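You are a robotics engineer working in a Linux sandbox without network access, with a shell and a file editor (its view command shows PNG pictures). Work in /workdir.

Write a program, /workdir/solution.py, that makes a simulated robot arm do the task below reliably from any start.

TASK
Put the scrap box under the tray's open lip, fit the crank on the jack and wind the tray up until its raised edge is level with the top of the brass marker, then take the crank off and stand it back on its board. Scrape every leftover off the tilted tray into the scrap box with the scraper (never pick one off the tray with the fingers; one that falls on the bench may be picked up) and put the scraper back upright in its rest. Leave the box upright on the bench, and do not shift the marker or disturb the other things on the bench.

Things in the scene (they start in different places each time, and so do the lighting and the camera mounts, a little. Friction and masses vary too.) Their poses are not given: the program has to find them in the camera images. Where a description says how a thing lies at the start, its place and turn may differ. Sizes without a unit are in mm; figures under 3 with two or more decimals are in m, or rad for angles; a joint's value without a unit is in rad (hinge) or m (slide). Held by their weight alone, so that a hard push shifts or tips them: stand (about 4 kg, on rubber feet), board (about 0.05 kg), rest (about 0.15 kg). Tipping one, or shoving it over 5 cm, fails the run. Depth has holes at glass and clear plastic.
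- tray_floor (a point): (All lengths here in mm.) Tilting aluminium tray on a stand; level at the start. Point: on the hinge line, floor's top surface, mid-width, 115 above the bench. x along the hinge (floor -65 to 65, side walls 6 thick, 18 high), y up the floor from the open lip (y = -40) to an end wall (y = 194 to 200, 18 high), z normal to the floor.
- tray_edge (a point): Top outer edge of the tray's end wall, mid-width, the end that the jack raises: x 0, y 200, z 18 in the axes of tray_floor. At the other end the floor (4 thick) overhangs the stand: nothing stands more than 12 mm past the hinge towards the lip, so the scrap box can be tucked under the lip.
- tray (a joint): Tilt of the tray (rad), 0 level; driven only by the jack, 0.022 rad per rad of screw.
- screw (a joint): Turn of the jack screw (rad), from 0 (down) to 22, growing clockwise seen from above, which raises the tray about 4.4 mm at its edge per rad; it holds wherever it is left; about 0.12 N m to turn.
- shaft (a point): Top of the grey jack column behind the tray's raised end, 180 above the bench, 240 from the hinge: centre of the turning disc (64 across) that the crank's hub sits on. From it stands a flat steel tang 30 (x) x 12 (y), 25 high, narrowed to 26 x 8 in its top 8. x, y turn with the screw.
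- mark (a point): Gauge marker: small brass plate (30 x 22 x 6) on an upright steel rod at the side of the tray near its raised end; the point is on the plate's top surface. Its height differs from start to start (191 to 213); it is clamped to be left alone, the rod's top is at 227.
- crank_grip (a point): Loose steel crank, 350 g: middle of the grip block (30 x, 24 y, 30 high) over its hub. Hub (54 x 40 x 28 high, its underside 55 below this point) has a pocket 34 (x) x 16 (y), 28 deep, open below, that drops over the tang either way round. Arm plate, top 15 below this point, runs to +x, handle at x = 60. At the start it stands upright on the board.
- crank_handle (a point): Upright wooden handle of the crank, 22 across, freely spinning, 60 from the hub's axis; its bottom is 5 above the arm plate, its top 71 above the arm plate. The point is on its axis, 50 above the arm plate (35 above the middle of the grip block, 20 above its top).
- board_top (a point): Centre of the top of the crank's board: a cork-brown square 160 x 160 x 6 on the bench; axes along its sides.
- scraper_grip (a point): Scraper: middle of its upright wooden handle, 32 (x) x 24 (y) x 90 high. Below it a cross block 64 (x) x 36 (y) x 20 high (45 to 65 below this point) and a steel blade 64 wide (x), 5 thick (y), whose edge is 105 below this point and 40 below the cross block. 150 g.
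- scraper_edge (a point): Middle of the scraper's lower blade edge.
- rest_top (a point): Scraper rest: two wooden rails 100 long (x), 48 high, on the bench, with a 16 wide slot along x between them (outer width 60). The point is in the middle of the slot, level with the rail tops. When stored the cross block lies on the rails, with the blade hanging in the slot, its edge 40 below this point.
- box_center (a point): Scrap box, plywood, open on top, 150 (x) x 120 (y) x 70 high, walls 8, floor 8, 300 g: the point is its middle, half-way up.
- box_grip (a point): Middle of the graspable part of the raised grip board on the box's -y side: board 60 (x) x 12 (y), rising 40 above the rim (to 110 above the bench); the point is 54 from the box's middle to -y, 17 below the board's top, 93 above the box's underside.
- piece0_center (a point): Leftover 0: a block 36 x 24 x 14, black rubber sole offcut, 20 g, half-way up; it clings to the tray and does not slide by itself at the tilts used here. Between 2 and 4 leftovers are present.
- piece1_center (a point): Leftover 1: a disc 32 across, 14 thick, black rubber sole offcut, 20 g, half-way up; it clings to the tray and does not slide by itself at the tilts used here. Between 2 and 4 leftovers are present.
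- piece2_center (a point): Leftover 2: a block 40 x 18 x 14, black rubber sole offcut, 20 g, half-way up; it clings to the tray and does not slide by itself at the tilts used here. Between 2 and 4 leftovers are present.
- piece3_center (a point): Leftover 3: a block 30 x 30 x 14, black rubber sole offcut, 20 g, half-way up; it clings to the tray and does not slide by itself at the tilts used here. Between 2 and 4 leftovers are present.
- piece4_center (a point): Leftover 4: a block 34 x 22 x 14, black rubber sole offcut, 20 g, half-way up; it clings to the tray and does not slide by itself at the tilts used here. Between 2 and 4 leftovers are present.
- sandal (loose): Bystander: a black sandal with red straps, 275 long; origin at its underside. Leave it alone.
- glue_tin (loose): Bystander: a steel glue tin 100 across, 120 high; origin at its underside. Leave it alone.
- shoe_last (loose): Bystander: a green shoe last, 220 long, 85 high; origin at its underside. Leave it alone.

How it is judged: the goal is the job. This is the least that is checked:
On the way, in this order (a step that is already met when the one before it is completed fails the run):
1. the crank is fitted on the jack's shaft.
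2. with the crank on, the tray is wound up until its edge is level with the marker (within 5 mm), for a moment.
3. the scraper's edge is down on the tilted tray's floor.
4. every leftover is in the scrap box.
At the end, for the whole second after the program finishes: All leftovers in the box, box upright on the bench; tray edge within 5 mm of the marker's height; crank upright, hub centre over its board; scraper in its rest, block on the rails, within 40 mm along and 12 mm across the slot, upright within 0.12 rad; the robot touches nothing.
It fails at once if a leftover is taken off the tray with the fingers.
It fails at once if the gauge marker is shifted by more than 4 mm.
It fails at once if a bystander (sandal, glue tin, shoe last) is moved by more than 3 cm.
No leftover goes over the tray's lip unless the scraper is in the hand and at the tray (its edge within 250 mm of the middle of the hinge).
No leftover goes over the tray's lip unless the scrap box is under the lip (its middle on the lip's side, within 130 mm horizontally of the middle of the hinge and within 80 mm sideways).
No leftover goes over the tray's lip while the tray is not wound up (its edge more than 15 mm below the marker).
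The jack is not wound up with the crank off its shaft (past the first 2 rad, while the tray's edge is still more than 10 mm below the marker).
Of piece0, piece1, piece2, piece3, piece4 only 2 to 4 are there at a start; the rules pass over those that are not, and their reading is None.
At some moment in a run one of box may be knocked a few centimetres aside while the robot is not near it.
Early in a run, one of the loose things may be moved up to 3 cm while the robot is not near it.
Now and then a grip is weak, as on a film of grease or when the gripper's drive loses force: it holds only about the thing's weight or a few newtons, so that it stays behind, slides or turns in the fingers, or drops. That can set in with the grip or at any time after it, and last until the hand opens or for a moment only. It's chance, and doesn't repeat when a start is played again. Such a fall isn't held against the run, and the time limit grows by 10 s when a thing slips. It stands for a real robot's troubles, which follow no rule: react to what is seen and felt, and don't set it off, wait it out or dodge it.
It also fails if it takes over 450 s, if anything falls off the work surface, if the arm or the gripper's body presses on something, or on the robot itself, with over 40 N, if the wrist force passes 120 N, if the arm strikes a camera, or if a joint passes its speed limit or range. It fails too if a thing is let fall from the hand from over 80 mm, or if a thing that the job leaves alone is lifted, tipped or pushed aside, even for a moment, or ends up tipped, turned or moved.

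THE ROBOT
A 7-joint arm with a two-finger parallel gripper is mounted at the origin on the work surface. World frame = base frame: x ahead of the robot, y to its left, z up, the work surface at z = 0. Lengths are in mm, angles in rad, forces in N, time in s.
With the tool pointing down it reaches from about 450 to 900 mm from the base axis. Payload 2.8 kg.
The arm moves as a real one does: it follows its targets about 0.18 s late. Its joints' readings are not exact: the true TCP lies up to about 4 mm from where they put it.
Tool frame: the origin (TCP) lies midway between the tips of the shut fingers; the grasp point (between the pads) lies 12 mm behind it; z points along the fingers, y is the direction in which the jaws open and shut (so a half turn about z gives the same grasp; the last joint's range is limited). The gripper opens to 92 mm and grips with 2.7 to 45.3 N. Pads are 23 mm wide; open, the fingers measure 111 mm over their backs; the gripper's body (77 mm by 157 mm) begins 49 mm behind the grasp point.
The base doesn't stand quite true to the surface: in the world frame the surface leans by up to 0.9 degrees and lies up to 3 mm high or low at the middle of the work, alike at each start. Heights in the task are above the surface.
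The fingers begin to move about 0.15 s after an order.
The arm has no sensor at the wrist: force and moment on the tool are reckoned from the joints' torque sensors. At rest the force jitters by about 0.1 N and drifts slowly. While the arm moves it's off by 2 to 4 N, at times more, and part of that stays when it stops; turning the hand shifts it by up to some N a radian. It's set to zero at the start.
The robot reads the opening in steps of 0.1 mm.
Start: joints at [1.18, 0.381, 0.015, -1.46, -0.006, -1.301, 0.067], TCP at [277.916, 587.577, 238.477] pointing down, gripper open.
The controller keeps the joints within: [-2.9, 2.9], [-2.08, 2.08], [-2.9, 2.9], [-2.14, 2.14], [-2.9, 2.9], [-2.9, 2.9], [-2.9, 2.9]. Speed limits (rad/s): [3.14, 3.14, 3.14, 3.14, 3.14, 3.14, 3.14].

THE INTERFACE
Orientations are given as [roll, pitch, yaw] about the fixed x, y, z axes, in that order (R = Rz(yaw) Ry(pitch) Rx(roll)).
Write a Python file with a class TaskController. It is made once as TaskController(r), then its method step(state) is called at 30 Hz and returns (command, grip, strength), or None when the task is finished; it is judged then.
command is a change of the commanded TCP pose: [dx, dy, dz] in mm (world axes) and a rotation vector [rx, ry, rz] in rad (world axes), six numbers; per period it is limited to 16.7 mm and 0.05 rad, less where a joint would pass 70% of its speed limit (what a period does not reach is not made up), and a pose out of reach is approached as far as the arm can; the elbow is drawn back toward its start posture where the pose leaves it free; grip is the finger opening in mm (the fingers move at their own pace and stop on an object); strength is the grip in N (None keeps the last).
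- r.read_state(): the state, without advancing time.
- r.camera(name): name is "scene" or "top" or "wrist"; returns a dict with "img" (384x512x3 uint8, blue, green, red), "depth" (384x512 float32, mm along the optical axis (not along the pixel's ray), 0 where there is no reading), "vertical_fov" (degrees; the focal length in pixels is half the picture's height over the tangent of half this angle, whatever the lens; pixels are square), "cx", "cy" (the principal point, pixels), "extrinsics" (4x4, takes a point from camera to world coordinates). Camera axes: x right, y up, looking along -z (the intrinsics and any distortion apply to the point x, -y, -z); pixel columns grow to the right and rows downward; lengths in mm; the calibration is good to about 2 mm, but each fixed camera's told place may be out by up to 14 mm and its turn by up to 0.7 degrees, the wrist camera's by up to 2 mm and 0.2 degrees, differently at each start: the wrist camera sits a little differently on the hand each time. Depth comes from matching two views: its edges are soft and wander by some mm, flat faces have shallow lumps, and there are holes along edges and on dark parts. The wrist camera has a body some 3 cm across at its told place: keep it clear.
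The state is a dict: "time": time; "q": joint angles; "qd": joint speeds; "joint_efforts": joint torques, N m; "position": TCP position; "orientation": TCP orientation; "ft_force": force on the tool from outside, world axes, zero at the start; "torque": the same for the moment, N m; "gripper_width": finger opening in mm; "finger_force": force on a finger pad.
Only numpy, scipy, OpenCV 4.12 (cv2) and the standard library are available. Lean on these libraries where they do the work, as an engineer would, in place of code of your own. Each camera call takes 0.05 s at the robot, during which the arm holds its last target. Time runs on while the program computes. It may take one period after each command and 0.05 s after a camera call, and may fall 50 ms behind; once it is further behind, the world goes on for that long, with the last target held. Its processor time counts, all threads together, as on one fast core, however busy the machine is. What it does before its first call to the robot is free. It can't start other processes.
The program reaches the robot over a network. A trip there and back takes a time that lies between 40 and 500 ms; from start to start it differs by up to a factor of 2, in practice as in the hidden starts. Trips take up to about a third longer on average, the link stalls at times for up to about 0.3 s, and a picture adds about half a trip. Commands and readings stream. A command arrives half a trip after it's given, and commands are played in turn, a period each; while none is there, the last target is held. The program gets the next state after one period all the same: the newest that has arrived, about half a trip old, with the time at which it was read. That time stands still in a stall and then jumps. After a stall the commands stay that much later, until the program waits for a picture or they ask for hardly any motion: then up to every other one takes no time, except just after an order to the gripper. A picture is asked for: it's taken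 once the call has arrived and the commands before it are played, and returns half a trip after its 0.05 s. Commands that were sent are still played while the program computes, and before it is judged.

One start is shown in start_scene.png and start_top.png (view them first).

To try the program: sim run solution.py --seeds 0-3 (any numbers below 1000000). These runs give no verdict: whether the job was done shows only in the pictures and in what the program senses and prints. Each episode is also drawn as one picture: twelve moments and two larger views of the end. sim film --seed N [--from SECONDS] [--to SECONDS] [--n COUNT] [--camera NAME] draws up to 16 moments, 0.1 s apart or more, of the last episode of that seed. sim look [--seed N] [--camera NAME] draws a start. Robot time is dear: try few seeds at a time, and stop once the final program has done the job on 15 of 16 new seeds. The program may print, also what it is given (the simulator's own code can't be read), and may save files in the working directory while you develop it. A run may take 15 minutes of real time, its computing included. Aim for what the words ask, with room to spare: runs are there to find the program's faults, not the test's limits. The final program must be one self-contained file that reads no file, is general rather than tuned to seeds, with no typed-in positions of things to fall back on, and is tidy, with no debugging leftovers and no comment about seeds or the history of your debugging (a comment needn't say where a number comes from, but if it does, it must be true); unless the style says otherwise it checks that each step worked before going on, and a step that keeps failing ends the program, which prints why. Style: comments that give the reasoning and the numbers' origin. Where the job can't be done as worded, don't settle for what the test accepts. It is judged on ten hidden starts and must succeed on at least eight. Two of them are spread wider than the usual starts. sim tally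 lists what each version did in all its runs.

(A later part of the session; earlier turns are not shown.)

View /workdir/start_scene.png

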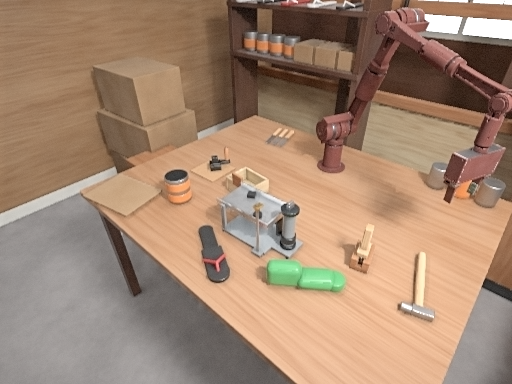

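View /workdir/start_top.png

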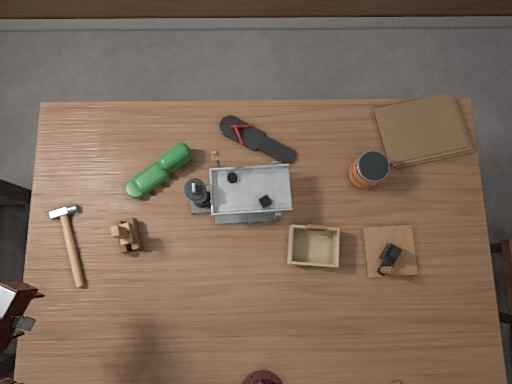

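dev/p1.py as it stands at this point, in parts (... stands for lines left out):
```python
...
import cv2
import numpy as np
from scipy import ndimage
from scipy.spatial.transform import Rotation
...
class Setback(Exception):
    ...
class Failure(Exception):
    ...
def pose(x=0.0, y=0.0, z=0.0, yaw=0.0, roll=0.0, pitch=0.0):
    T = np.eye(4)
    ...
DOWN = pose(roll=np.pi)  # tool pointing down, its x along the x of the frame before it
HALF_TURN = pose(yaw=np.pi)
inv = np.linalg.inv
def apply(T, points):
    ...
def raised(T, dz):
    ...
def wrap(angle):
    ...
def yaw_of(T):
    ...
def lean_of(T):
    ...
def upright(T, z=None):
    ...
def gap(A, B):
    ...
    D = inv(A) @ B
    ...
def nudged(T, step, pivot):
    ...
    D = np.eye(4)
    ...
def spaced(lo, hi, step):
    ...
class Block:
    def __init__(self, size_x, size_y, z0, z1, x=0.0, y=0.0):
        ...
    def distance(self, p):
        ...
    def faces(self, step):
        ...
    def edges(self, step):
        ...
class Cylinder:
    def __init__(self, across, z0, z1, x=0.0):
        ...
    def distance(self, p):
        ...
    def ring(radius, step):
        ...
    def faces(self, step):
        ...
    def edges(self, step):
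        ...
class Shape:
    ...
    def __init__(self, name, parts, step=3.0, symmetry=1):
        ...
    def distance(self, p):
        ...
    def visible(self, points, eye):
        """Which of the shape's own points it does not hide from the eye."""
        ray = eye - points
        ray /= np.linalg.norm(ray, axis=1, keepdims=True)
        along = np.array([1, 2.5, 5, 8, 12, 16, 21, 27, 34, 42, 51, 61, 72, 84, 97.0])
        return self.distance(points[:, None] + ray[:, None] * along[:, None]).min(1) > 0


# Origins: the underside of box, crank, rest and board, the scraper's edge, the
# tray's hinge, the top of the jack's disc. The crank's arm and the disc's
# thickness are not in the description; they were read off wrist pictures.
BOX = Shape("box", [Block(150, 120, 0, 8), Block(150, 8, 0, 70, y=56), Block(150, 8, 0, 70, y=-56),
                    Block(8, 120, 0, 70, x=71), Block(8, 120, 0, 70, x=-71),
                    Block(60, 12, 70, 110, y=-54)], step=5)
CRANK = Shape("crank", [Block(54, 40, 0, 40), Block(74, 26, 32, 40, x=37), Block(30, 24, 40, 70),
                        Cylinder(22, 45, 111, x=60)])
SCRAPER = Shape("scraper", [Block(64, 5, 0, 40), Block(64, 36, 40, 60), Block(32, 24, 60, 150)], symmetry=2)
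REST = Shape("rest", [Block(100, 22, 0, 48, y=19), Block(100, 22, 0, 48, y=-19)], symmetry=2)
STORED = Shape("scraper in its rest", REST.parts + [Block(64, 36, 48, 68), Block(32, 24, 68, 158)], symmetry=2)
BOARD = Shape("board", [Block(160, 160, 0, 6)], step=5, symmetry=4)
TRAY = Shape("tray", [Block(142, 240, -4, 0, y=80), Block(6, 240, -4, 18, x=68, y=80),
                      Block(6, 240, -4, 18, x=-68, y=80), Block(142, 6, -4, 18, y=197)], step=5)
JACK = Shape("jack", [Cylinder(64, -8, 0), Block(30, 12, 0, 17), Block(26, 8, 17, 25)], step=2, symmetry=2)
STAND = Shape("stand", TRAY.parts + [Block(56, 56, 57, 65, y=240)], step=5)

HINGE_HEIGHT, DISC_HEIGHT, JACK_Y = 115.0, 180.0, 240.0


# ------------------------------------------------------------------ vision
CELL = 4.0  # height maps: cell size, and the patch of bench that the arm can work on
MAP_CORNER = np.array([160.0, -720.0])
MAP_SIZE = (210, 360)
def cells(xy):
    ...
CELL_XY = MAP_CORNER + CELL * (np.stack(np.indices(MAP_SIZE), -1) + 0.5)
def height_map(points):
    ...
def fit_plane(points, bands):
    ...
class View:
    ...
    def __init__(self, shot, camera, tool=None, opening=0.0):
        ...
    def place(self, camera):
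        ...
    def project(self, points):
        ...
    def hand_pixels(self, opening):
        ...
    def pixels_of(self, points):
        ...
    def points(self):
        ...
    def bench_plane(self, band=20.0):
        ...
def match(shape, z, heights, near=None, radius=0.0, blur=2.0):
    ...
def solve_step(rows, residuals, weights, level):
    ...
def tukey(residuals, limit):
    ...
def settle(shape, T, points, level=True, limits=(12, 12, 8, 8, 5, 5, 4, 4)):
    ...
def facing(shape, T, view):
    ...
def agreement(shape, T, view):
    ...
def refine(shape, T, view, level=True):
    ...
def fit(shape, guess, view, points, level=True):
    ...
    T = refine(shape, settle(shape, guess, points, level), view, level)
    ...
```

```bash
cd /workdir; sed -i 's/Cylinder(64, -8, 0)/Cylinder(64, -10, 0)/' dev/p1.py; cat > dev/p2.py <<'E'


# --------------------------------------------------------------------- arm

PERIOD = 1 / 30
FAST, BRISK, SLOW, CREEP = 300.0, 110.0, 40.0, 8.0  # mm/s
TURN_RATE = 1.2  # rad/s; the interface allows 1.5
OPEN, FIRM = 92.0, 45.0
# Fitted to logged joint angles: shoulder height, wrist to TCP, and the
# shoulder-to-wrist distances that leave the elbow inside its range.
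SHOULDER, HAND_LENGTH, ELBOW_RANGE = np.array([0, 0, 210.5]), 295.4, (482.0, 930.0)


def wrist_angle(tool):
    """About where the last joint stands for a tool pose (its range is 2.9 either way)."""
    return wrap(np.arctan2(tool[1, 3], tool[0, 3]) - coordinates(tool)[3])


def coordinates(tool):
    """Tool pose as (x, y, z, yaw, lean x, lean y).

    The yaw is counted from the arm's own bearing, so that moving straight
    through these coordinates never winds the last joint past its stops.
    """
    R = (tool @ DOWN)[:3, :3]
    axis = np.cross([0, 0, 1], R[:, 2])
    lean = axis / (np.linalg.norm(axis) + 1e-12) * np.arccos(np.clip(R[2, 2], -1, 1))
    bearing = np.arctan2(tool[1, 3], tool[0, 3])
    yaw = bearing + wrap(yaw_of(Rotation.from_rotvec(-lean).as_matrix() @ R) - bearing)
    return np.r_[tool[:3, 3], yaw, lean[:2]]


def tool_pose(c):
    return nudged(pose(*c[:4]), np.r_[0, 0, 0, c[4:], 0], c[:3]) @ DOWN


def out_of_reach(wrist):
    """By how much a wrist position lies outside the arm's range."""
    d = np.linalg.norm(wrist - SHOULDER, axis=-1)
    return np.maximum(np.maximum(ELBOW_RANGE[0] - d, d - ELBOW_RANGE[1]), 0)


def easier(*tools):
    """Of equivalent tool poses, the one that leaves the last joint most room."""
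    return min(tools, key=lambda tool: abs(wrist_angle(tool)))


def either_way(tool):
    return easier(tool, tool @ HALF_TURN)


class Arm:
    """Motion, gripper and wrist camera. Methods that take time are generators of commands."""

    def __init__(self, robot):
        self.robot = robot
        self.state = None
        self.level = np.eye(4)  # robot frame to bench frame
        self.target = None  # the sum of all commands so far
        self.opening, self.strength = OPEN, FIRM
        self.forces = []
        self.mounts = []  # camera in the tool frame, as told with each picture
        self.camera_shift = np.zeros(3)  # measured error of that, tool frame

    def update(self, state):
        self.state = state
        self.forces = self.forces[-3:] + [np.array(state["ft_force"])]
        if self.target is None:
            self.target = self.measured()

    def measured(self):
        roll, pitch, yaw = self.state["orientation"]
        return self.level @ pose(*self.state["position"], yaw, roll, pitch)

    def force(self):
        return np.mean(self.forces, axis=0)

    def width(self):
        return self.state["gripper_width"]

    def send(self, tool):
        back = self.level[:3, :3].T
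        shift = back @ (tool[:3, 3] - self.target[:3, 3])
        turn = back @ Rotation.from_matrix(tool[:3, :3] @ self.target[:3, :3].T).as_rotvec()
        self.target = tool
        yield np.r_[shift, turn]

    def wait(self, seconds):
        for _ in range(int(round(seconds / PERIOD))):
            yield np.zeros(6)

    def plan(self, legs):
        """Poses, one a period, through (pose, speed) legs; two moving averages round starts and corners."""
        path = [coordinates(self.target)]
        for tool, speed in legs:
            a, b = path[-1], coordinates(tool)
            seconds = max(np.linalg.norm((b - a)[:3]) / speed, np.linalg.norm((b - a)[3:]) / TURN_RATE)
            path.extend(np.linspace(a, b, int(seconds / PERIOD) + 2)[1:])
        path = np.pad(path, ((5, 5), (0, 0)), "edge")
        for _ in range(2):
            path = ndimage.uniform_filter1d(path, 5, axis=0, mode="nearest")
        return [tool_pose(c) for c in path]

    def move(self, *legs):
        for tool in self.plan(legs):
            yield from self.send(tool)

    def arrived(self):
        distance, angle = gap(self.measured(), self.target)
        return distance < 1.0 and angle < 0.01

    def settle(self):
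        """Wait until the readings, which are late, show the arm at its target or at rest."""
        trail = []
        while not self.arrived() and len(trail) < 75:
            trail.append(self.measured())
            if len(trail) > 30 and gap(trail[-1], trail[-15])[0] < 0.1:
                break
            yield from self.wait(PERIOD)

    def resync(self):
        """In free space the arm ends exactly on its target, so its reading corrects our sum of commands."""
        yield from self.wait(1.2)
        self.target = self.measured()

    def guarded(self, path, alarm):
        """Follow a path until it ends (True) or the alarm goes (False: the arm goes back to where it went)."""
        for n, tool in enumerate(path + [path[-1]] * 40):
            if alarm():
                yield from self.move((self.measured(), 2 * BRISK))
                return False
            if n >= len(path) + 8 and self.arrived():
                break
            yield from self.send(tool)
        return True

    def push(self, legs, limit):
        """Move until something resists with `limit` newtons along the way; True if nothing did."""
        yield from self.settle()
        way = legs[-1][0][:3, 3] - self.target[:3, 3]
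        way /= np.linalg.norm(way) + 1e-9
        rest = self.force()  # the reading has an offset that depends on the way the arm came
        return (yield from self.guarded(self.plan(legs), lambda: (rest - self.force()) @ way > limit))

    def release(self, opening):
        self.opening = opening
        for _ in range(90):
            if abs(self.width() - opening) < 2:
                return
            yield from self.wait(PERIOD)

    def close(self, strength=FIRM):
        """Close the fingers until they stop; returns their opening."""
        self.opening, self.strength = 0.0, strength
        widths = [self.width()]
        while len(widths) < 100:
            yield from self.wait(PERIOD)
            widths.append(self.width())
            stopped = len(widths) > 8 and widths[0] - widths[-1] > 1 and np.ptp(widths[-8:]) < 0.25
            if stopped and (self.state["finger_force"] > 0.5 * strength or np.ptp(widths[-25:]) < 0.25):
                break
        return widths[-1]

    def look(self):
        yield from self.wait(0.3)  # the picture is taken when the commands end; the arm trails them by 0.18 s
        shot = self.robot.camera("wrist")
        self.update(self.robot.read_state())
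        camera = self.level @ np.asarray(shot["extrinsics"])
        self.mounts.append(inv(self.measured()) @ camera)
        tool = camera @ inv(np.median(self.mounts, axis=0))
        camera[:3, 3] += tool[:3, :3] @ self.camera_shift
        return View(shot, camera, tool, self.width())


# ------------------------------------------------------------ carrying low

# Points on the underside of the hand's body. Wrist depth shows its front at
# x = 21, so its 77 mm reach back to -56.
HAND_POINTS = np.array([[x, y, -61.0] for x in (-56, -18, 21) for y in np.linspace(-78, 78, 6)])


def underside(shape, held):
    """Lowest point of a held shape in each 18 mm cell, in the tool frame (whose z points down)."""
    p = apply(held, shape.skin)
    p = p[np.argsort(-p[:, 2])]
    return p[np.unique(np.floor(p[:, :2] / 18), axis=0, return_index=True)[1]]


def low_route(start, goal, groups):
    """Two via poses for carrying a thing from start to goal, clear of everything and as low as can be.

    A grip can fail at any moment, and a thing that drops a few mm mostly stays
    on its feet. `groups` pairs tool-frame points with the height map they must clear.
    """
    a, b = coordinates(start)[:4], coordinates(goal)[:4]
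    layer = 10.0
    fields = [np.array([cv2.distanceTransform((heights < max(z, 11)).astype(np.uint8), cv2.DIST_L2, 3) * CELL
                        for z in np.arange(0, 320, layer)]) for _, heights in groups]
    share = np.linspace(0, 1, 13)[:, None]

    def costs(vias):
        knots = np.concatenate([np.tile(a, (len(vias), 1, 1)), vias, np.tile(b, (len(vias), 1, 1))], 1)
        c = (knots[:, :-1, None] * (1 - share) + knots[:, 1:, None] * share).reshape(len(vias), -1, 4)
        cos, sin = np.cos(c[..., 3:]), np.sin(c[..., 3:])
        room = np.full(c.shape[:2], np.inf)
        for (p, _), field in zip(groups, fields):
            xy = np.stack([c[..., :1] + cos * p[:, 0] + sin * p[:, 1], c[..., 1:2] + sin * p[:, 0] - cos * p[:, 1]], -1)
            k = np.clip(((c[..., 2:3] - p[:, 2] - 6) / layer).astype(int), 0, len(field) - 1)
            room = np.minimum(room, field[(k, *cells(xy))].min(-1))
        travel = np.linalg.norm(np.diff(c, axis=1, prepend=c[:, :1]) * [1, 1, 1, 100], axis=-1)
        # 35 mm of room covers the map's error and the rounding of corners; under 10 is as good as a hit.
        danger = (np.maximum(35 - room, 0) / 6) ** 2 + 30 * np.maximum(10 - room, 0)
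        danger += 10 * out_of_reach(c[..., :3] + [0, 0, HAND_LENGTH])
        return (travel * (1 + danger + (c[..., 2] - min(a[2], b[2])) / 60)).sum(1)

    # Random search that narrows round the best so far; straight on and over the top are the first guesses.
    rng = np.random.default_rng(0)
    floor, top = min(a[2], b[2]), max(a[2], b[2], 330.0)
    guesses = np.array([[(2 * a + b) / 3, (a + 2 * b) / 3]] * 2 + [[a, b]])
    guesses[1, :, 2], guesses[2, :, 2] = floor, top
    for spread in (90, 60, 40, 25, 12):
        vias = np.repeat(guesses, 70, axis=0)
        vias += rng.normal(size=vias.shape) * spread * np.array([1, 1, 0.7, 0.006])
        vias[..., 2] = np.clip(vias[..., 2], floor, top)
        vias[..., 3] = np.clip(vias[..., 3], min(a[3], b[3]), max(a[3], b[3]))
        vias = np.concatenate([guesses, vias])
        guesses = vias[np.argsort(costs(vias))[:3]]
    return [tool_pose(np.r_[via, 0, 0]) for via in guesses[0]]


# ---------------------------------------------------------------- scraping

def dark_blobs(view, candidates, threshold):
    """Point sets of the patches of black rubber among the candidate pixels."""
    mask = (candidates & (view.smooth.max(2) < threshold)).astype(np.uint8)
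    mask = cv2.morphologyEx(cv2.morphologyEx(mask, cv2.MORPH_CLOSE, np.ones((3, 3))), cv2.MORPH_OPEN, np.ones((3, 3)))
    count, labels = cv2.connectedComponents(mask)
    blobs = []
    for label in range(1, count):
        patch = (labels == label) & candidates
        if ((view.depth[patch] / view.focal) ** 2).sum() > 120:  # mm2; the smallest face of a leftover has 250
            blobs.append(view.xyz[patch])
    return blobs


def leftovers_on(tray, view):
    """The leftovers on the tray, as points in its frame; ones that touch count as one."""
    x, y, z = np.moveaxis(apply(inv(tray), view.xyz), -1, 0)
    over = view.good & (np.abs(x) < 66) & (y > -60) & (y < 194)
    floor = np.median(view.smooth.max(2)[over & (np.abs(z) < 3)])
    return [apply(inv(tray), p) for p in dark_blobs(view, over & (z > 7) & (z < 45), 0.6 * floor)]


def choose_stroke(blobs, jammed):
    """Where across the tray, and how far up it, to set the blade down.

    The blade (64 wide) needs free floor to land on, should meet a leftover
    squarely, and should not clip others with its corner, which could wedge them
    against the wall. Lanes stop 4 mm short of the walls, landings 5 short of the end.
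    """
    best = (-np.inf, None)
    blobs = [p[::len(p) // 150 + 1] for p in blobs]
    for lane in np.linspace(-29, 29, 21):
        across = [np.abs(p[:, 0] - lane) for p in blobs]
        for y in np.arange(186.0, -15, -3):
            room = min(np.abs(p[d < 36, 1] - y).min(initial=99) for p, d in zip(blobs, across)) - 2.5
            if room < 2:
                continue
            pushed, score = [], 0.1 * min(room, 12) - 0.002 * y - 2 * (room < 4)
            for p, d in zip(blobs, across):
                ahead = p[:, 1] < y
                covered = np.mean(ahead & (d < 30))
                if covered > 0.2:
                    pushed.append(3 * covered - 0.01 * abs(p[:, 0].mean() - lane))
                if covered < 0.75 and (ahead & (d < 36)).any():
                    score -= 0.6
            score -= sum(abs(lane - other) < 9 for other in jammed)
            if pushed and score + max(pushed) > best[0]:
                best = (score + max(pushed), (lane, y))
    if best[1] is None:
        raise Setback("no room to set the blade down behind a leftover")
    return best[1]


# --------------------------------------------------------------------- job

# Tool poses in the frames of the things. The pads are 40 long and the hand's body
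# starts 61 behind their tips.
BOX_GRIP = pose(0, -54, 82) @ DOWN  # 28 mm of pad on the grip board, tips 12 above the rim
CRANK_GRIP = pose(0, 0, 46) @ DOWN  # tips 6 above the hub; the handle is on the camera's side
CRANK_GRIP_REVERSED = pose(0, 0, 54, np.pi) @ DOWN  # higher, so that the back of the hand clears the handle
HANDLE_GRIP = np.array([60.0, 0, 80])  # tips 10 above the grip block, which circles under them
SCRAPER_GRIP = pose(0, 0, 98) @ DOWN  # handle's top 9 short of the hand's body
# In the level tray's frame: the box's near wall stands 18 from the hinge, 6 clear
# of the stand, so its inside reaches 11 or more under the lip at any tilt.
BOX_PLACE = pose(0, -78, -HINGE_HEIGHT)
TILT_PER_TURN = 0.022
CARRY = 20.0  # clears the crank's board (6) and the sag of a held thing


class Job:
    def __init__(self, robot):
        self.robot, self.arm = robot, Arm(robot)
        self.map = None  # heights on the bench, kept up from every wrist picture
        self.where = {}  # last known pose of each loose thing
        self.stand = self.tray = self.jack = None  # the stand's frame is that of the level tray
        self.mark = None  # height of the marker's top
        self.held = self.grip = None  # shape in the hand, and its pose in the tool frame
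        self.pieces = 0

    def say(self, text):
        print("%5.1f s  %s" % (self.arm.state["time"], text))

    def run(self):
        yield from self.retry("survey the bench", self.survey, 2)
        yield from self.retry("put the box under the lip", self.place_box)
        yield from self.retry("fit the crank", self.fit_crank)
        yield from self.retry("wind the tray up", self.wind)
        yield from self.retry("put the crank back", self.stow_crank)
        yield from self.retry("scrape the tray", self.scrape)
        yield from self.retry("put the scraper back", self.stow_scraper)
        yield from self.retry("check the result", self.check_result)

    def retry(self, what, step, tries=5):
        for _ in range(tries):
            try:
                yield from step()
                self.say("done: " + what)
                return
            except Setback as setback:
                self.say("trying to %s: %s" % (what, setback))
        raise Failure("could not %s in %d tries" % (what, tries))

    # ---- looking

    def look(self):
        view = yield from self.arm.look()
        if self.held is None:
            heights = height_map(view.points())
            self.map = np.where(np.isfinite(heights), heights, self.map)
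        return view

    def on_stand(self, points, margin=0.0):
        """Which points lie over the tray or the jack."""
        x, y = apply(inv(self.stand)[[0, 1, 3]][:, [0, 1, 3]][[0, 1, 2]].dot(np.eye(3, 4)[:, [0, 1, 3, 2]]), np.c_[points[..., :2].reshape(-1, 2), np.zeros(points[..., 0].size)]).T[:2]
        inside = ((np.abs(x) < 71 + margin) & (np.abs(y - 80) < 120 + margin)) | (np.hypot(x, y - JACK_Y) < 32 + margin)
        return inside.reshape(points.shape[:-1])

    def bench_points(self, view):
        """The view's points without the tray and the jack."""
        p = view.points()
        return p[~(self.on_stand(p, 8) & (p[:, 2] > 85))]

    def locate(self, shape, view, z=0.0, radius=60.0):
        """Pose of a thing standing on the bench near where it was last seen, or None."""
        points = self.bench_points(view)
        guess, _ = match(shape, z, height_map(points), self.where[shape][:3, 3], radius)
        T, quality = fit(shape, guess, view, points[points[:, 2] > 14])
        trace("locate", shape.name, T, quality)
        if quality < 0.7 or abs(T[2, 3] - z) > 12:
            return None
        self.where[shape] = T
        return T

    def measure_tray(self, view):
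        """Pose of the tray at its present tilt."""
        points = view.points()
        x, y, z = apply(inv(self.stand), points).T
        over = (np.abs(x) < 55) & (y > 50) & (y < 160) & (z > -10) & (z < 100)
        counts, bins = np.histogram(np.arctan2(z[over], y[over]), np.arange(-0.05, 0.55, 0.01))
        T, quality = fit(TRAY, self.stand @ pose(roll=bins[counts.argmax()] + 0.005), view, points, level=False)
        trace("tray", "", T, quality)
        if quality < 0.6 or gap(T, self.stand)[0] > 30:
            raise Setback("the tray is not seen where it stood")
        self.tray, self.stand = T, upright(T)

    def tray_viewpoint(self):
        """From here the camera (68 ahead of the TCP) sees tray, marker and box, even past a held scraper."""
        return self.stand @ pose(-78, 55, 260) @ DOWN

    def edge_error(self):
        return apply(self.tray, [0, 200, 18])[2] - self.mark

    # ---- moving

    def safe_height(self, a, b):
        """Height at which the empty hand clears everything between two places."""
        a, way = a[:2, 3], b[:2, 3] - a[:2, 3]
        share = np.clip((CELL_XY - a) @ way / (way @ way + 1e-9), 0, 1)
        near = np.linalg.norm(CELL_XY - a - share[..., None] * way, axis=-1) < 100
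        return self.map[near].max(initial=0) + 50

    def go(self, goal):
        """Up, over and down to a pose."""
        start = self.arm.target
        hanging = 0 if self.held is None else apply(self.grip, self.held.skin)[:, 2].max()
        z = self.safe_height(start, goal) + hanging
        legs = [(raised(T, z - T[2, 3]), FAST) for T in (start, goal) if T[2, 3] < z]
        yield from self.arm.move(*legs, (goal, FAST))

    def go_and_look(self, goal):
        yield from self.go(goal)
        view = yield from self.look()
        if gap(view.tool, goal)[0] > 4 or gap(view.tool, goal)[1] > 0.03:  # a command was cut short on the way
            yield from self.arm.resync()
            yield from self.arm.move((goal, BRISK))
            view = yield from self.look()
        return view

    def carry(self, goal):
        """Take the held thing to a tool pose by a low route."""
        heights = cv2.medianBlur(self.map.astype(np.float32), 3)
        below = heights.copy()  # for the held thing: it may pass under the lip
        x, y, _ = np.moveaxis(apply(inv(self.stand), np.dstack([CELL_XY, heights])), -1, 0)
        below[(np.abs(x) < 85) & (y > -52) & (y < -12) & (heights > 80)] = 0
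        groups = [(HAND_POINTS, heights), (underside(self.held, self.grip), below if self.held is BOX else heights)]
        vias = low_route(self.arm.target, goal, groups)
        trace("route", [np.round(coordinates(T)[:4], 1) for T in [self.arm.target] + vias + [goal]])
        path = self.arm.plan([(T, 0.6 * FAST) for T in vias + [goal]])
        if not (yield from self.arm.guarded(path, self.hand_empty)):
            yield from self.lost()

    # ---- gripping

    def hand_empty(self):
        return self.arm.width() < 6  # the thinnest thing gripped is the box's board, 12

    def tool_for(self, T):
        """Tool pose that brings the held thing to T."""
        return T @ inv(self.grip)

    def forget(self, shape, T):
        """Clear a thing that has been taken away out of the map."""
        footprint = np.zeros(MAP_SIZE, np.uint8)
        p = apply(T, shape.skin)
        footprint[cells(p[:, :2])] = 1
        footprint = cv2.dilate(footprint, np.ones((7, 7), np.uint8)) > 0
        self.map[footprint & ~self.on_stand(CELL_XY, 4)] = 0

    def grasp(self, tool, size, strength=FIRM):
        """Come down on a grip along the fingers and close on it."""
        arm = self.arm
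        above = tool @ pose(z=-55)
        arm.opening = size + 26
        yield from arm.move((above, FAST))
        if not (yield from arm.push([(tool, 70.0)], 12)):
            yield from arm.move((above, BRISK))
            raise Setback("the fingers came down on something")
        width = yield from arm.close(strength)
        trace("close", width, arm.state["finger_force"], arm.force())
        if abs(width - size) > 4 or arm.state["finger_force"] < 0.4 * strength:
            force = arm.state["finger_force"]
            yield from self.let_go()
            raise Setback("the fingers closed to %.1f mm with %.0f N on a %.0f mm grip" % (width, force, size))

    def let_go(self):
        self.held = None
        yield from self.arm.release(min(self.arm.width() + 26, OPEN))
        yield from self.arm.move((self.arm.target @ pose(z=-70), BRISK))
        self.arm.opening = OPEN

    def pick(self, shape, T, tool, size, lift, speed=SLOW):
        """Grip a thing, lift it, and see that it came along as it should."""
        yield from self.grasp(tool, size)
        self.held, self.grip = shape, inv(tool) @ T
        expected = self.grip
        yield from self.arm.move((raised(tool, lift), speed))
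        view = yield from self.look()
        if self.measure_grip(view) and gap(self.grip, expected)[0] < 6 and gap(self.grip, expected)[1] < 0.08:
            self.forget(shape, T)
            return view
        if not self.hand_empty():  # it slid or turned: hand it back to where it stood
            yield from self.arm.push([(tool, 15.0)], 6)
        yield from self.let_go()
        raise Setback("the %s slipped as it was lifted" % shape.name)

    def measure_grip(self, view):
        """Measure how the held thing sits in the hand; False if it is not there."""
        if self.hand_empty():
            return False
        points = view.points()
        points = points[points[:, 2] > 12]
        # Between flat pads a thing can only slide along them and turn about the line of the jaws.
        slips = [np.eye(4)] + [pose(z=slide - 12) @ pose(pitch=turn) @ pose(z=12)
                               for slide in (0, 14, 28) for turn in (0, -0.25, 0.25, -0.5, 0.5)][1:]
        best = (0.0, None)
        for slip in slips:
            T, quality = fit(self.held, view.tool @ slip @ self.grip, view, points, level=False)
            best = max(best, (quality, T), key=lambda pair: pair[0])
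            if quality > 0.8:
                break
        trace("grip", self.held.name, inv(self.grip) @ inv(view.tool) @ best[1] if best[0] else None, best[0])
        if best[0] < 0.6:
            return False
        self.grip = inv(view.tool) @ best[1]
        return True

    def lost(self):
        shape = self.held
        self.where[shape] = upright(self.arm.target @ self.grip, 0)
        yield from self.let_go()
        raise Setback("the %s fell from the hand" % shape.name)

    def check_grip(self):
        view = yield from self.look()
        if not self.measure_grip(view):
            yield from self.lost()
        return view

    def put_down(self, T, start=8.0):
        """Lower the held thing to T, the last of the way by feel, and let go."""
        tool = self.tool_for(T)
        yield from self.arm.move((raised(tool, start), SLOW))
        yield from self.arm.push([(raised(tool, -2), CREEP)], 5)
        self.where[self.held] = T
        yield from self.let_go()

    # ---- the steps

    def survey(self):
        arm = self.arm
        shot = self.robot.camera("top")
        view = View(shot, np.asarray(shot["extrinsics"]))
        slope = view.bench_plane(40)  # this camera's told pose is off, so level its picture by the bench
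        points = view.points()
        points[:, 2] -= points[:, :2] @ slope[:2] + slope[2]
        points = points[(points[:, 2] < 240) & (np.linalg.norm(points[:, :2] - arm.target[:2, 3], axis=1) > 110)]
        heights = height_map(points)
        self.map = np.nan_to_num(heights)
        rough = self.stand = match(STAND, HINGE_HEIGHT, heights, blur=6)[0]
        heights[self.on_stand(CELL_XY, 12)] = np.nan
        seen = {shape: match(shape, z, heights, blur=6) for shape, z in ((BOX, 0), (CRANK, 6), (STORED, 0))}
        for shape, (T, cost) in seen.items():
            trace("top", shape.name, T, cost)
            if cost > 0.7:
                raise Setback("the %s is not in the top picture" % shape.name)

        # First wrist picture: the lean of the bench, and the tray.
        yield from self.go(self.tray_viewpoint())
        yield from arm.resync()
        view = yield from arm.look()
        a, b, c = view.bench_plane()
        level = inv(pose(z=c, roll=np.arctan(b), pitch=-np.arctan(a)))
        arm.level, arm.target = level @ arm.level, level @ arm.target
        view.place(level @ view.camera)
        self.stand = match(STAND, HINGE_HEIGHT, height_map(view.points()), rough[:3, 3], 60)[0]
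        self.measure_tray(view)

        # The tray shows how far off the top camera is; correct what that camera gave.
        middle = [0, 80, 0]
        shift = np.r_[(apply(self.stand, middle) - apply(rough, middle))[:2], 0]
        self.where = {shape: pose(*shift) @ T for shape, (T, _) in seen.items()}
        heights = height_map(view.points())
        self.map = np.where(np.isfinite(heights), heights, np.nan_to_num(height_map(points + shift)))

        # The tang, from two sides. An error in the camera's told place turns with
        # the hand, so half the difference is that error and the mean is free of it.
        jack = self.stand @ pose(0, JACK_Y, DISC_HEIGHT - HINGE_HEIGHT)
        found, marks = [], []
        for turn in (-np.pi / 2, np.pi / 2):
            view = yield from self.go_and_look(jack @ pose(z=95, yaw=turn) @ DOWN)
            found.append((self.measure_jack(view, jack), view.tool))
            marks.extend(self.marker_heights(view))
        (first, tool), (second, _) = found
        error = tool[:3, :3].T @ (second - first)[:3, 3] / 2
        arm.camera_shift = arm.camera_shift + error * [1, 1, 0]
        self.jack = pose(*(first + second)[:3, 3] / 2, yaw_of(first) + wrap(2 * (yaw_of(second) - yaw_of(first))) / 4)
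        trace("cam", arm.camera_shift, level)

        view = yield from self.go_and_look(self.tray_viewpoint())
        self.measure_tray(view)
        marks.extend(self.marker_heights(view))
        if len(marks) < 40:
            raise Setback("the marker is not seen")
        self.mark = np.median(marks)
        self.pieces = len(leftovers_on(self.tray, view))
        self.say("marker at %.1f mm, %d leftovers" % (self.mark, self.pieces))

    def measure_jack(self, view, guess):
        points = view.points()
        local = apply(inv(guess), points)
        points = points[(np.hypot(local[:, 0], local[:, 1]) < 45) & (local[:, 2] > -15)]
        T, quality = max((fit(JACK, guess @ pose(yaw=turn), view, points) for turn in np.arange(6) * np.pi / 6),
                         key=lambda pair: pair[1])
        trace("jack", "", T, quality)
        if quality < 0.7:
            raise Setback("the jack's tang is not seen")
        return T

    def marker_heights(self, view):
        """Heights of the brass pixels beside the tray's raised end that lie on the plate's top."""
        x, y, _ = np.moveaxis(apply(inv(self.stand), view.xyz), -1, 0)
        z = view.xyz[..., 2].astype(np.float32)
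        blue, _, red = np.moveaxis(view.smooth, -1, 0)
        flat = cv2.morphologyEx(z, cv2.MORPH_GRADIENT, np.ones((3, 3), np.uint8)) < 2.5
        beside = (np.abs(np.abs(x) - 105) < 45) & (np.abs(y - 190) < 70)
        heights = z[view.good & flat & beside & (z > 180) & (z < 222) & (red > 1.3 * blue)]
        trace("mark", len(heights), np.percentile(heights, [10, 50, 90]) if len(heights) else None)
        return heights

    def box_is_placed(self, box):
        """Square under the lip: its inside (134) spans the tray's floor (130) and reaches under the lip."""
        D = inv(self.stand @ BOX_PLACE) @ box
        return abs(D[0, 3]) < 6 and abs(D[1, 3]) < 8 and abs(yaw_of(D)) < 0.1

    def find_box(self):
        near = self.where[BOX]
        for _ in range(2):
            tool = either_way(upright(near, 0) @ pose(0, -25, 215) @ DOWN)
            view = yield from self.go_and_look(tool @ pose(x=-30))
            box = self.locate(BOX, view, radius=90)
            if box is not None and gap(box, near)[0] < 40:
                return box
            near = self.where[BOX]
        raise Setback("the box is not seen standing where it was")

    def place_box(self):
        box = yield from self.find_box()
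        if self.box_is_placed(box):
            return
        goal = self.stand @ BOX_PLACE
        grip = min((BOX_GRIP, BOX_GRIP @ HALF_TURN), key=lambda g: max(abs(wrist_angle(T @ g)) for T in (box, goal)))
        yield from self.pick(BOX, box, box @ grip, 12, CARRY)
        yield from self.carry(goal @ pose(0, -25, CARRY) @ grip)
        yield from self.check_grip()
        yield from self.arm.move((self.tool_for(goal @ pose(0, -25, 12)), SLOW), (self.tool_for(raised(goal, 9)), SLOW))
        yield from self.put_down(goal)
        if not self.box_is_placed((yield from self.find_box())):
            raise Setback("the box is not square under the lip")

    @staticmethod
    def crank_grip(crank):
        return CRANK_GRIP if abs(wrist_angle(crank @ CRANK_GRIP)) < 2.6 else CRANK_GRIP_REVERSED

    def find_crank(self):
        """Pose of the crank standing on its board or on the bench."""
        for _ in range(2):
            near = upright(self.where[CRANK], 6)
            view = yield from self.go_and_look(raised(near @ self.crank_grip(near), 120) @ pose(x=-15))
            crank = self.locate(CRANK, view, 6)
            if crank is not None and gap(crank, near)[0] < 40:
                return crank, view
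        raise Setback("the crank is not seen standing where it was")

    def crank_on_jack(self):
        """Pose of the crank if it sits on the jack, else None."""
        view = yield from self.go_and_look(either_way(upright(self.stand) @ pose(-30, JACK_Y, 250) @ DOWN))
        points = view.points()
        points = points[(np.linalg.norm((points - self.jack[:3, 3])[:, :2], axis=1) < 90)
                        & (points[:, 2] > self.jack[2, 3] + 15)]
        guess = max((self.jack @ pose(yaw=turn) for turn in np.arange(0, 2 * np.pi, 0.1)),
                    key=lambda T: (np.abs(CRANK.distance(apply(inv(T), points[::5]))) < 4).sum())
        crank, quality = fit(CRANK, guess, view, points, level=False)
        trace("onjack", "", inv(self.jack) @ crank, quality)
        if quality < 0.6:
            return None, view
        return crank, view

    def seated(self, crank):
        return gap(crank, self.jack)[0] < 6 and lean_of(crank) < 0.08

    def fit_crank(self):
        crank, view = yield from self.find_crank()
        if BOARD not in self.where:
            self.find_board(view, crank)
        yield from self.pick(CRANK, crank, crank @ self.crank_grip(crank), 24, CARRY)
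        self.crank_yaw = yaw_of(crank)
        seat = min((self.jack, self.jack @ HALF_TURN), key=lambda T: abs(wrist_angle(self.tool_for(T))))
        yield from self.carry(self.tool_for(raised(seat, 50)))
        yield from self.check_grip()
        # The tang's narrow top lets in an error of 4 mm; should the hub land on it all the same, try round about.
        for dx, dy in ((0, 0), (0, 3), (0, -3), (3, 0), (-3, 0)):
            tool = self.tool_for(seat @ pose(dx, dy))
            yield from self.arm.move((raised(tool, 30), SLOW))
            yield from self.arm.push([(raised(tool, 14), CREEP), (raised(tool, 4), 2 * CREEP), (raised(tool, -1), CREEP)], 7)
            yield from self.arm.settle()
            height = self.arm.measured()[2, 3] - tool[2, 3]
            trace("insert", height, self.arm.force())
            if height < 5:
                break
            yield from self.arm.move((raised(self.arm.target, 34 - height), SLOW))
            yield from self.check_grip()
        else:
            raise Failure("the crank's hub does not go over the tang")
        yield from self.let_go()

    def find_board(self, view, crank):
        points = self.bench_points(view)
        slope = view.bench_plane(6)
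        points[:, 2] -= points[:, :2] @ slope[:2] + slope[2]
        board, cost = match(BOARD, 0, height_map(points[points[:, 2] < 10]), crank[:3, 3], 70)
        trace("board", "", board, cost)
        # If the board does not stand out, the spot where the crank stood is on it too.
        self.where[BOARD] = pose(*(board if cost < 0.4 else crank)[:2, 3], crank[2, 3], yaw_of(crank))

    def wind(self):
        for _ in range(4):
            crank, view = yield from self.crank_on_jack()
            if crank is None or not self.seated(crank):
                raise Failure("the crank is not seated on the jack")
            self.measure_tray(view)
            error = self.edge_error()
            self.say("tray's edge %+.1f mm from the marker" % error)
            if abs(error) < 1.5:
                return
            # The edge lies on a circle about the hinge.
            radius, height = np.hypot(200, 18), apply(self.tray, [0, 200, 18])[2] - self.tray[2, 3]
            turn = (np.arcsin((height - error) / radius) - np.arcsin(height / radius)) / TILT_PER_TURN
            yield from self.turn_crank(crank, turn + 0.12 * np.sign(turn))  # the pocket's play on the tang
        raise Setback("the tray's edge does not come level with the marker")

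    def turn_crank(self, crank, turn):
        """Take the handle round clockwise by `turn`. It spins freely, so the hand keeps its yaw."""
        arm = self.arm
        handle, axis = apply(crank, HANDLE_GRIP), self.jack[:3, 3]
        yaw = yaw_of(self.stand)
        yield from self.grasp(pose(*handle, yaw) @ DOWN, 22, 25.0)
        dx, dy = (handle - axis)[:2]
        # 1.1 rad/s: the lag of the arm then takes only about 1 mm off the circle.
        angles = np.pad(np.linspace(0, turn, int(abs(turn) / 1.1 / PERIOD) + 2), 12, "edge")
        angles = np.arctan2(dy, dx) - ndimage.uniform_filter1d(angles, 21, mode="nearest")
        radii = np.interp(np.arange(len(angles)), [0, 20], [np.hypot(dx, dy), 60.0])
        path = [pose(axis[0] + r * np.cos(a), axis[1] + r * np.sin(a), handle[2], yaw) @ DOWN
                for r, a in zip(radii, angles)]
        rest = arm.force()
        done = yield from arm.guarded(path, lambda: arm.width() < 19 or np.linalg.norm(arm.force() - rest) > 22)
        if not done:
            self.say("stopped winding: opening %.1f mm, %.0f N" % (arm.width(), np.linalg.norm(arm.force() - rest)))
        yield from self.let_go()

    def stow_crank(self):
        crank, _ = yield from self.crank_on_jack()
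        if crank is None:
            crank, _ = yield from self.find_crank()
        tool = crank @ self.crank_grip(crank)
        yield from self.go(raised(tool, 90))
        yield from self.pick(CRANK, crank, tool, 24, 45)
        goal = min((self.where[BOARD], self.where[BOARD] @ HALF_TURN), key=lambda T: abs(wrist_angle(self.tool_for(T))))
        yield from self.carry(self.tool_for(raised(goal, CARRY)))
        yield from self.check_grip()
        yield from self.put_down(goal)
        crank, _ = yield from self.find_crank()
        if gap(crank, self.where[BOARD])[0] > 45:
            raise Setback("the crank is not on its board")

    def find_scraper(self):
        """Pose of the scraper standing in its rest; also measures the rest."""
        for _ in range(2):
            near = upright(self.where[STORED], 0)
            view = yield from self.go_and_look(either_way(raised(near, 225) @ DOWN) @ pose(x=-10))
            both = self.locate(STORED, view)
            if both is not None and gap(both, near)[0] < 40:
                points = view.points()
                rest, _ = fit(REST, both, view, points[(points[:, 2] > 12) & (points[:, 2] < 54)])
                scraper, quality = fit(SCRAPER, raised(both, 8), view, points[points[:, 2] > 54], level=False)
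                trace("scraper", "", inv(rest) @ scraper, quality)
                if quality > 0.6:
                    self.where[REST] = rest
                    return scraper
        raise Setback("the scraper is not seen in its rest")

    def scrape(self):
        arm = self.arm
        if self.held is None:
            yield from self.place_box()
            scraper = yield from self.find_scraper()
            yield from self.pick(SCRAPER, scraper, either_way(scraper @ SCRAPER_GRIP), 24, 60, BRISK)
        jammed = []
        for _ in range(12):
            view = yield from self.go_and_look(self.tray_viewpoint())
            if not self.measure_grip(view):
                yield from self.lost()
            self.measure_tray(view)
            blobs = leftovers_on(self.tray, view)
            trace("blobs", [np.round(p.mean(0)) for p in blobs])
            if not blobs:
                return
            box = self.locate(BOX, view)
            if box is None or not self.box_is_placed(box):
                yield from self.stow_scraper()
                raise Setback("the box has been moved")
            lane, y = choose_stroke(blobs, jammed)
            if not (yield from self.stroke(lane, y)):
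                jammed.append(lane)
        raise Setback("leftovers stay on the tray")

    def stroke(self, lane, y):
        """Set the blade down square on the floor and draw it over the lip; False if it was stopped."""
        arm = self.arm
        side = min((np.eye(4), HALF_TURN), key=lambda S: abs(wrist_angle(self.tool_for(self.tray @ S))))

        def blade_at(along, height):
            return self.tool_for(self.tray @ pose(lane, along, height) @ side)

        yield from arm.move((blade_at(y, 70), FAST), (blade_at(y, 24), BRISK))
        touched = not (yield from arm.push([(blade_at(y, 5), 25.0), (blade_at(y, -4), 0.6 * CREEP)], 3))
        yield from arm.settle()
        height = (inv(self.tray) @ arm.target @ self.grip)[2, 3]
        trace("land", lane, y, touched, height, arm.force())
        done = False
        if height < 5:  # else it came down on a leftover
            # Slowly over the lip, so that the leftovers drop rather than fly.
            done = yield from arm.push([(blade_at(min(y, 10), height), 55.0), (blade_at(-44, height), 30.0)], 14)
        yield from arm.move((raised(arm.target, 50), BRISK))
        return done

    def stow_scraper(self):
        if self.held is SCRAPER:
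            slot = raised(self.where[REST], 8)  # the edge hangs 40 below the 48 high rails
            slot = min((slot, slot @ HALF_TURN), key=lambda T: abs(wrist_angle(self.tool_for(T))))
            yield from self.go(self.tool_for(raised(slot, 62)))
            yield from self.check_grip()
            yield from self.arm.move((self.tool_for(raised(slot, 48)), SLOW))
            if not (yield from self.arm.push([(self.tool_for(raised(slot, 30)), 2 * CREEP)], 5)):
                raise Setback("the blade missed the slot")
            yield from self.put_down(slot)
        scraper = yield from self.find_scraper()
        D = inv(self.where[REST]) @ scraper
        if abs(D[0, 3]) > 20 or abs(D[1, 3]) > 8 or abs(D[2, 3] - 8) > 4 or lean_of(scraper) > 0.07:
            raise Setback("the scraper does not sit well in its rest")

    def check_result(self):
        view = yield from self.go_and_look(self.tray_viewpoint())
        self.measure_tray(view)
        self.say("tray's edge %+.1f mm from the marker, %d on the tray" % (self.edge_error(), len(leftovers_on(self.tray, view))))
        yield from self.find_box()


def trace(*a):
    pass


class TaskController:
    def __init__(self, r):
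        self.job = Job(r)
        self.commands = self.job.run()

    def step(self, state):
        arm = self.job.arm
        arm.update(state)
        try:
            return next(self.commands), arm.opening, arm.strength
        except StopIteration:
            self.job.say("the job is done")
        except Failure as failure:
            self.job.say("giving up: %s" % failure)
        return None
E
python3 - <<'E'
s=open('/workdir/dev/p2.py').read()
a=s.index('        x, y = apply(inv(self.stand)[[0'); b=s.index('    def bench_points')
s=s[:a]+'''        x, y = np.moveaxis((points[..., :2] - self.stand[:2, 3]) @ self.stand[:2, :2], -1, 0)
        return ((np.abs(x) < 71 + margin) & (np.abs(y - 80) < 120 + margin)) | (np.hypot(x, y - JACK_Y) < 32 + margin)

'''+s[b:]
open('/workdir/dev/p2.py','w').write(s)
E
cat > dev/hook.py <<'E'

# ---- development hook
import pickle, os, traceback
np.set_printoptions(precision=2,suppress=True,linewidth=200)
_TC=TaskController; _cur=[None]
def _f(a):
    if isinstance(a,np.ndarray) and a.shape==(4,4):
        r=Rotation.from_matrix(a[:3,:3]).as_euler('xyz'); return '<%.1f %.1f %.1f | %.3f %.3f %.3f>'%(*a[:3,3],*r)
    if isinstance(a,(float,np.floating)): return '%.2f'%a
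    return str(a).replace('array','')
def trace(*a):
    c=_cur[0]; line='%5.1f   #%d '%(c.job.arm.state['time'],len(c.views)-1)+' '.join(_f(x) for x in a); c.lines.append(line)
_say=Job.say
def _s(self,t): _cur[0].lines.append('%5.1f ** %s'%(self.arm.state['time'],t)); _say(self,t)
Job.say=_s
_vi=View.__init__
def _v(self,shot,camera,tool=None,opening=0.0):
    _cur[0].views.append((shot,camera,tool,opening)); _vi(self,shot,camera,tool,opening)
View.__init__=_v
class TaskController(_TC):
    def __init__(s,r):
        super().__init__(r); _cur[0]=s; s.views=[]; s.log=[]; s.lines=[]
    def step(s,st):
        try: out=super().step(st)
        except Exception: traceback.print_exc(); print(traceback.format_exc()); out=None
        a=s.job.arm
        s.log.append(np.r_[st['time'],a.target[:3,3],a.measured()[:3,3],st['ft_force'],st['gripper_width'],st['finger_force'],a.opening,st['torque'],st['q']])
        if st['time']>445: out=None
        if out is None:
            import zlib
            n='%08x'%zlib.crc32(np.round(s.views[0][1]).tobytes()+str(s.views[0][0]['cx']).encode())
            print('data',n)
            pickle.dump(dict(views=s.views,log=np.array(s.log),stand=s.job.stand,tray=s.job.tray,jack=s.job.jack,map=s.job.map),open('/workdir/data/%s.pkl'%n,'wb'))
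            open('/workdir/data/%s.txt'%n,'w').write('\n'.join(s.lines)+'\n')
            return None
        return inject(s,st,out)
def inject(s,st,out): return out
E
cat > dev/go.sh <<'E'
#!/bin/bash
cd /workdir; cat dev/p1.py dev/p2.py dev/hook.py $2 > dev/run.py; sim run dev/run.py --seeds $1
E
chmod +x dev/go.sh; time dev/go.sh 1; cat $(ls -t data/*.txt | head -1)
```

```text
seed 1: ran (215.3 s, 6.22 s of it while the program computed)
  peaks (forces smoothed over 0.04 s; joint_speed as a share of its limit): {'wrist_N': 13.48, 'joint_speed': 0.45}
  printed:
    /workdir/dev/run.py:616: RuntimeWarning: overflow encountered in multiply
      fields = [np.array([cv2.distanceTransform((heights < max(z, 11)).astype(np.uint8), cv2.DIST_L2, 3) * CELL
     16.5 s  marker at 198.9 mm, 4 leftovers
     16.5 s  done: survey the bench
     43.3 s  trying to put the box under the lip: the box is not square under the lip
     62.0 s  done: put the box under the lip
     86.6 s  done: fit the crank
     88.2 s  tray's edge -65.0 mm from the marker
    112.5 s  tray's edge +0.2 mm from the marker
    112.5 s  done: wind the tray up
    137.9 s  done: put the crank back
    191.0 s  done: scrape the tray
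    207.9 s  done: put the scraper back
    211.3 s  tray's edge -0.2 mm from the marker, 0 on the tray
    213.5 s  done: check the result
    213.5 s  the job is done
    data 2a180156
seed 1 drawn, picture: /workdir/pics/film_2_1.png
1 run
  0.0   #0 top box <418.0 70.0 0.0 | 0.000 0.000 1.702> 0.28
  0.0   #0 top crank <382.0 -374.0 6.0 | 0.000 0.000 -0.654> 0.14
  0.0   #0 top scraper in its rest <422.0 434.0 0.0 | 0.000 0.000 0.000> 0.17
  6.2   #1 tray  <622.7 -85.8 115.5 | -0.001 0.000 0.123> 0.94
  9.4   #2 jack  <592.5 153.8 180.9 | -0.000 0.000 -3.017> 0.99
  9.4   #2 mark 513 [198.18 199.07 199.93]
 13.6   #3 jack  <592.1 152.7 180.7 | 0.000 0.000 -3.027> 0.99
 13.6   #3 mark 0 None
 13.6   #3 cam [0.52 0.27 0.  ] <0.0 0.0 3.1 | -0.006 0.001 -0.000>
 16.5   #4 tray  <623.2 -86.0 115.2 | 0.001 0.003 0.124> 0.94
 16.5   #4 mark 157 [197.28 198.16 199.1 ]
 16.5 ** marker at 198.9 mm, 4 leftovers
 16.5 ** done: survey the bench
 19.2   #5 locate box <425.9 50.9 0.2 | 0.000 -0.000 1.735> 0.99
 25.8   #5 close 11.75 45.00 [2.55 3.56 1.66]
 27.8   #6 grip box <0.5 -0.4 1.0 | -0.002 0.001 -0.001> 1.00
 27.8   #6 route [([479.1,  59.7, 102.2,   1.7]), ([ 392.3, -147.9,  242.5,    1.7]), ([ 622.5, -314.5,  170.1,    0.1]), ([ 642.6, -241.8,  102.2,    0.1])]
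 33.7   #7 grip box <-0.3 0.2 -0.1 | -0.001 0.000 0.002> 1.00
 41.6   #8 locate box <602.9 -201.4 -1.0 | 0.000 0.000 0.102> 0.99
 43.3   #9 locate box <603.2 -201.8 -1.1 | 0.000 0.000 0.102> 0.99
 43.3 ** trying to put the box under the lip: the box is not square under the lip
 44.8   #10 locate box <603.0 -201.8 -1.1 | 0.000 0.000 0.102> 0.99
 49.1   #10 close 11.75 45.00 [-3.06 -0.16  2.64]
 50.9   #11 grip box <1.0 0.0 0.7 | -0.001 0.003 -0.000> 1.00
 50.9   #11 route [([ 608.5, -255.5,  100.9,    0.1]), ([ 629.3, -279.4,  104.4,    0.1]), ([ 644.5, -258.7,  100.9,    0.1]), ([ 642.6, -241.8,  102.2,    0.1])]
 54.0   #12 grip box <0.1 -0.1 -0.1 | -0.001 -0.001 0.001> 1.00
 62.0   #13 locate box <631.9 -164.4 -1.0 | 0.000 0.000 0.122> 0.98
 62.0 ** done: put the box under the lip
 64.7   #14 locate crank <385.2 -398.9 4.2 | -0.000 0.000 -0.624> 0.92
 64.7   #14 board  <394.0 -398.0 0.0 | 0.000 0.000 0.000> 0.17
 68.8   #14 close 23.88 44.68 [-6.5   2.6   1.22]
 70.7   #15 grip crank <0.6 0.2 1.4 | 0.016 0.003 0.036> 1.00
 70.7   #15 route [([ 385.2, -398.9,   70.2,   -0.6]), ([ 423.3, -130.9,  109. ,   -0.4]), ([501.3,  45.7, 242.5,  -0.1]), ([591.5, 153.6, 275.4,   0.1])]
 77.2   #16 grip crank <0.2 -0.0 -0.1 | -0.006 -0.003 -0.002> 1.00
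 84.8   #16 insert -0.12 [-5.42 -0.15  2.87]
 86.6 ** done: fit the crank
 88.2   #17 onjack  <-0.0 -1.5 0.0 | 0.033 0.001 3.121> 0.95
 88.2   #17 tray  <621.8 -86.1 115.7 | 0.001 -0.002 0.123> 0.92
 88.2 ** tray's edge -65.0 mm from the marker
 93.0   #17 close 21.50 25.00 [-3.21 -0.32  1.04]
112.5   #18 onjack  <1.8 -0.0 -0.1 | 0.000 -0.003 0.254> 0.98
112.5   #18 tray  <621.2 -85.3 116.0 | 0.337 0.003 0.121> 0.95
112.5 ** tray's edge +0.2 mm from the marker
112.5 ** done: wind the tray up
114.0   #19 onjack  <2.0 0.1 -0.3 | -0.011 -0.008 0.245> 0.98
120.2   #19 close 23.75 44.98 [-3.34  0.76  1.79]
122.7   #20 grip crank <-2.6 0.9 0.9 | 0.009 0.006 0.013> 1.00
122.7   #20 route [([591. , 152.5, 279.5,   0.4]), ([ 687.9, -128.1,  251.4,    0.3]), ([ 514.4, -298.7,  135.6,   -0.5]), ([ 392.5, -396.3,   77.3,   -0.6])]
129.6   #21 grip crank <0.2 -0.4 -0.0 | -0.011 0.018 -0.008> 1.00
137.9   #22 locate crank <393.4 -399.3 3.9 | -0.000 -0.000 2.496> 0.94
137.9 ** done: put the crank back
140.3   #23 locate box <631.9 -164.1 -1.1 | 0.000 0.000 0.118> 0.97
144.6   #24 locate scraper in its rest <431.3 421.7 0.5 | -0.000 0.000 3.038> 0.89
144.6   #24 scraper  <4.7 1.3 7.7 | -0.003 0.018 0.018> 0.88
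150.4   #24 close 23.75 44.91 [-5.38  0.14  0.4 ]
152.2   #25 grip scraper <-1.6 -1.7 2.1 | -0.010 -0.012 -0.017> 0.99
156.1   #26 grip scraper <0.0 1.3 0.1 | 0.012 -0.001 0.030> 0.99
156.1   #26 tray  <623.3 -86.2 115.5 | 0.338 0.001 0.123> 0.94
156.1   #26 blobs [([ 40., 136.,  13.]), ([ 3., 94., 13.]), ([-34.,  40.,  13.])]
156.1   #26 locate box <630.6 -165.4 -0.2 | -0.000 0.000 0.121> 0.88
164.9   #26 land -29.00 72.00 True -1.16 [-4.15 -4.83  3.77]
173.6   #27 grip scraper <-0.1 0.6 -0.2 | 0.013 0.000 -0.008> 0.99
173.6   #27 tray  <623.3 -85.8 115.0 | 0.340 0.002 0.123> 0.95
173.6   #27 blobs [([ 40., 136.,  13.]), ([ 3., 94., 13.])]
173.6   #27 locate box <630.9 -165.1 -0.7 | 0.000 0.000 0.122> 0.87
180.7   #27 land 23.20 165.00 True -1.13 [-1.78 -3.55  3.89]
191.0   #28 grip scraper <0.5 -0.7 0.2 | -0.019 -0.003 0.004> 1.00
191.0   #28 tray  <623.3 -85.8 115.0 | 0.340 0.001 0.123> 0.98
191.0   #28 blobs []
191.0 ** done: scrape the tray
195.0   #29 grip scraper <-0.4 0.6 -0.0 | 0.020 0.004 -0.010> 1.00
207.9   #30 locate scraper in its rest <436.4 422.0 0.8 | 0.000 0.000 3.027> 0.88
207.9   #30 scraper  <-2.3 -0.4 7.8 | -0.002 0.016 0.016> 0.82
207.9 ** done: put the scraper back
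211.3   #31 tray  <623.4 -86.1 115.5 | 0.338 -0.001 0.123> 0.97
211.3 ** tray's edge -0.2 mm from the marker, 0 on the tray
213.5   #32 locate box <631.8 -164.1 -0.7 | 0.000 0.000 0.121> 0.94
213.5 ** done: check the result
213.5 ** the job is done

real	4m34.945s
user	0m0.037s
sys	0m0.019s
```

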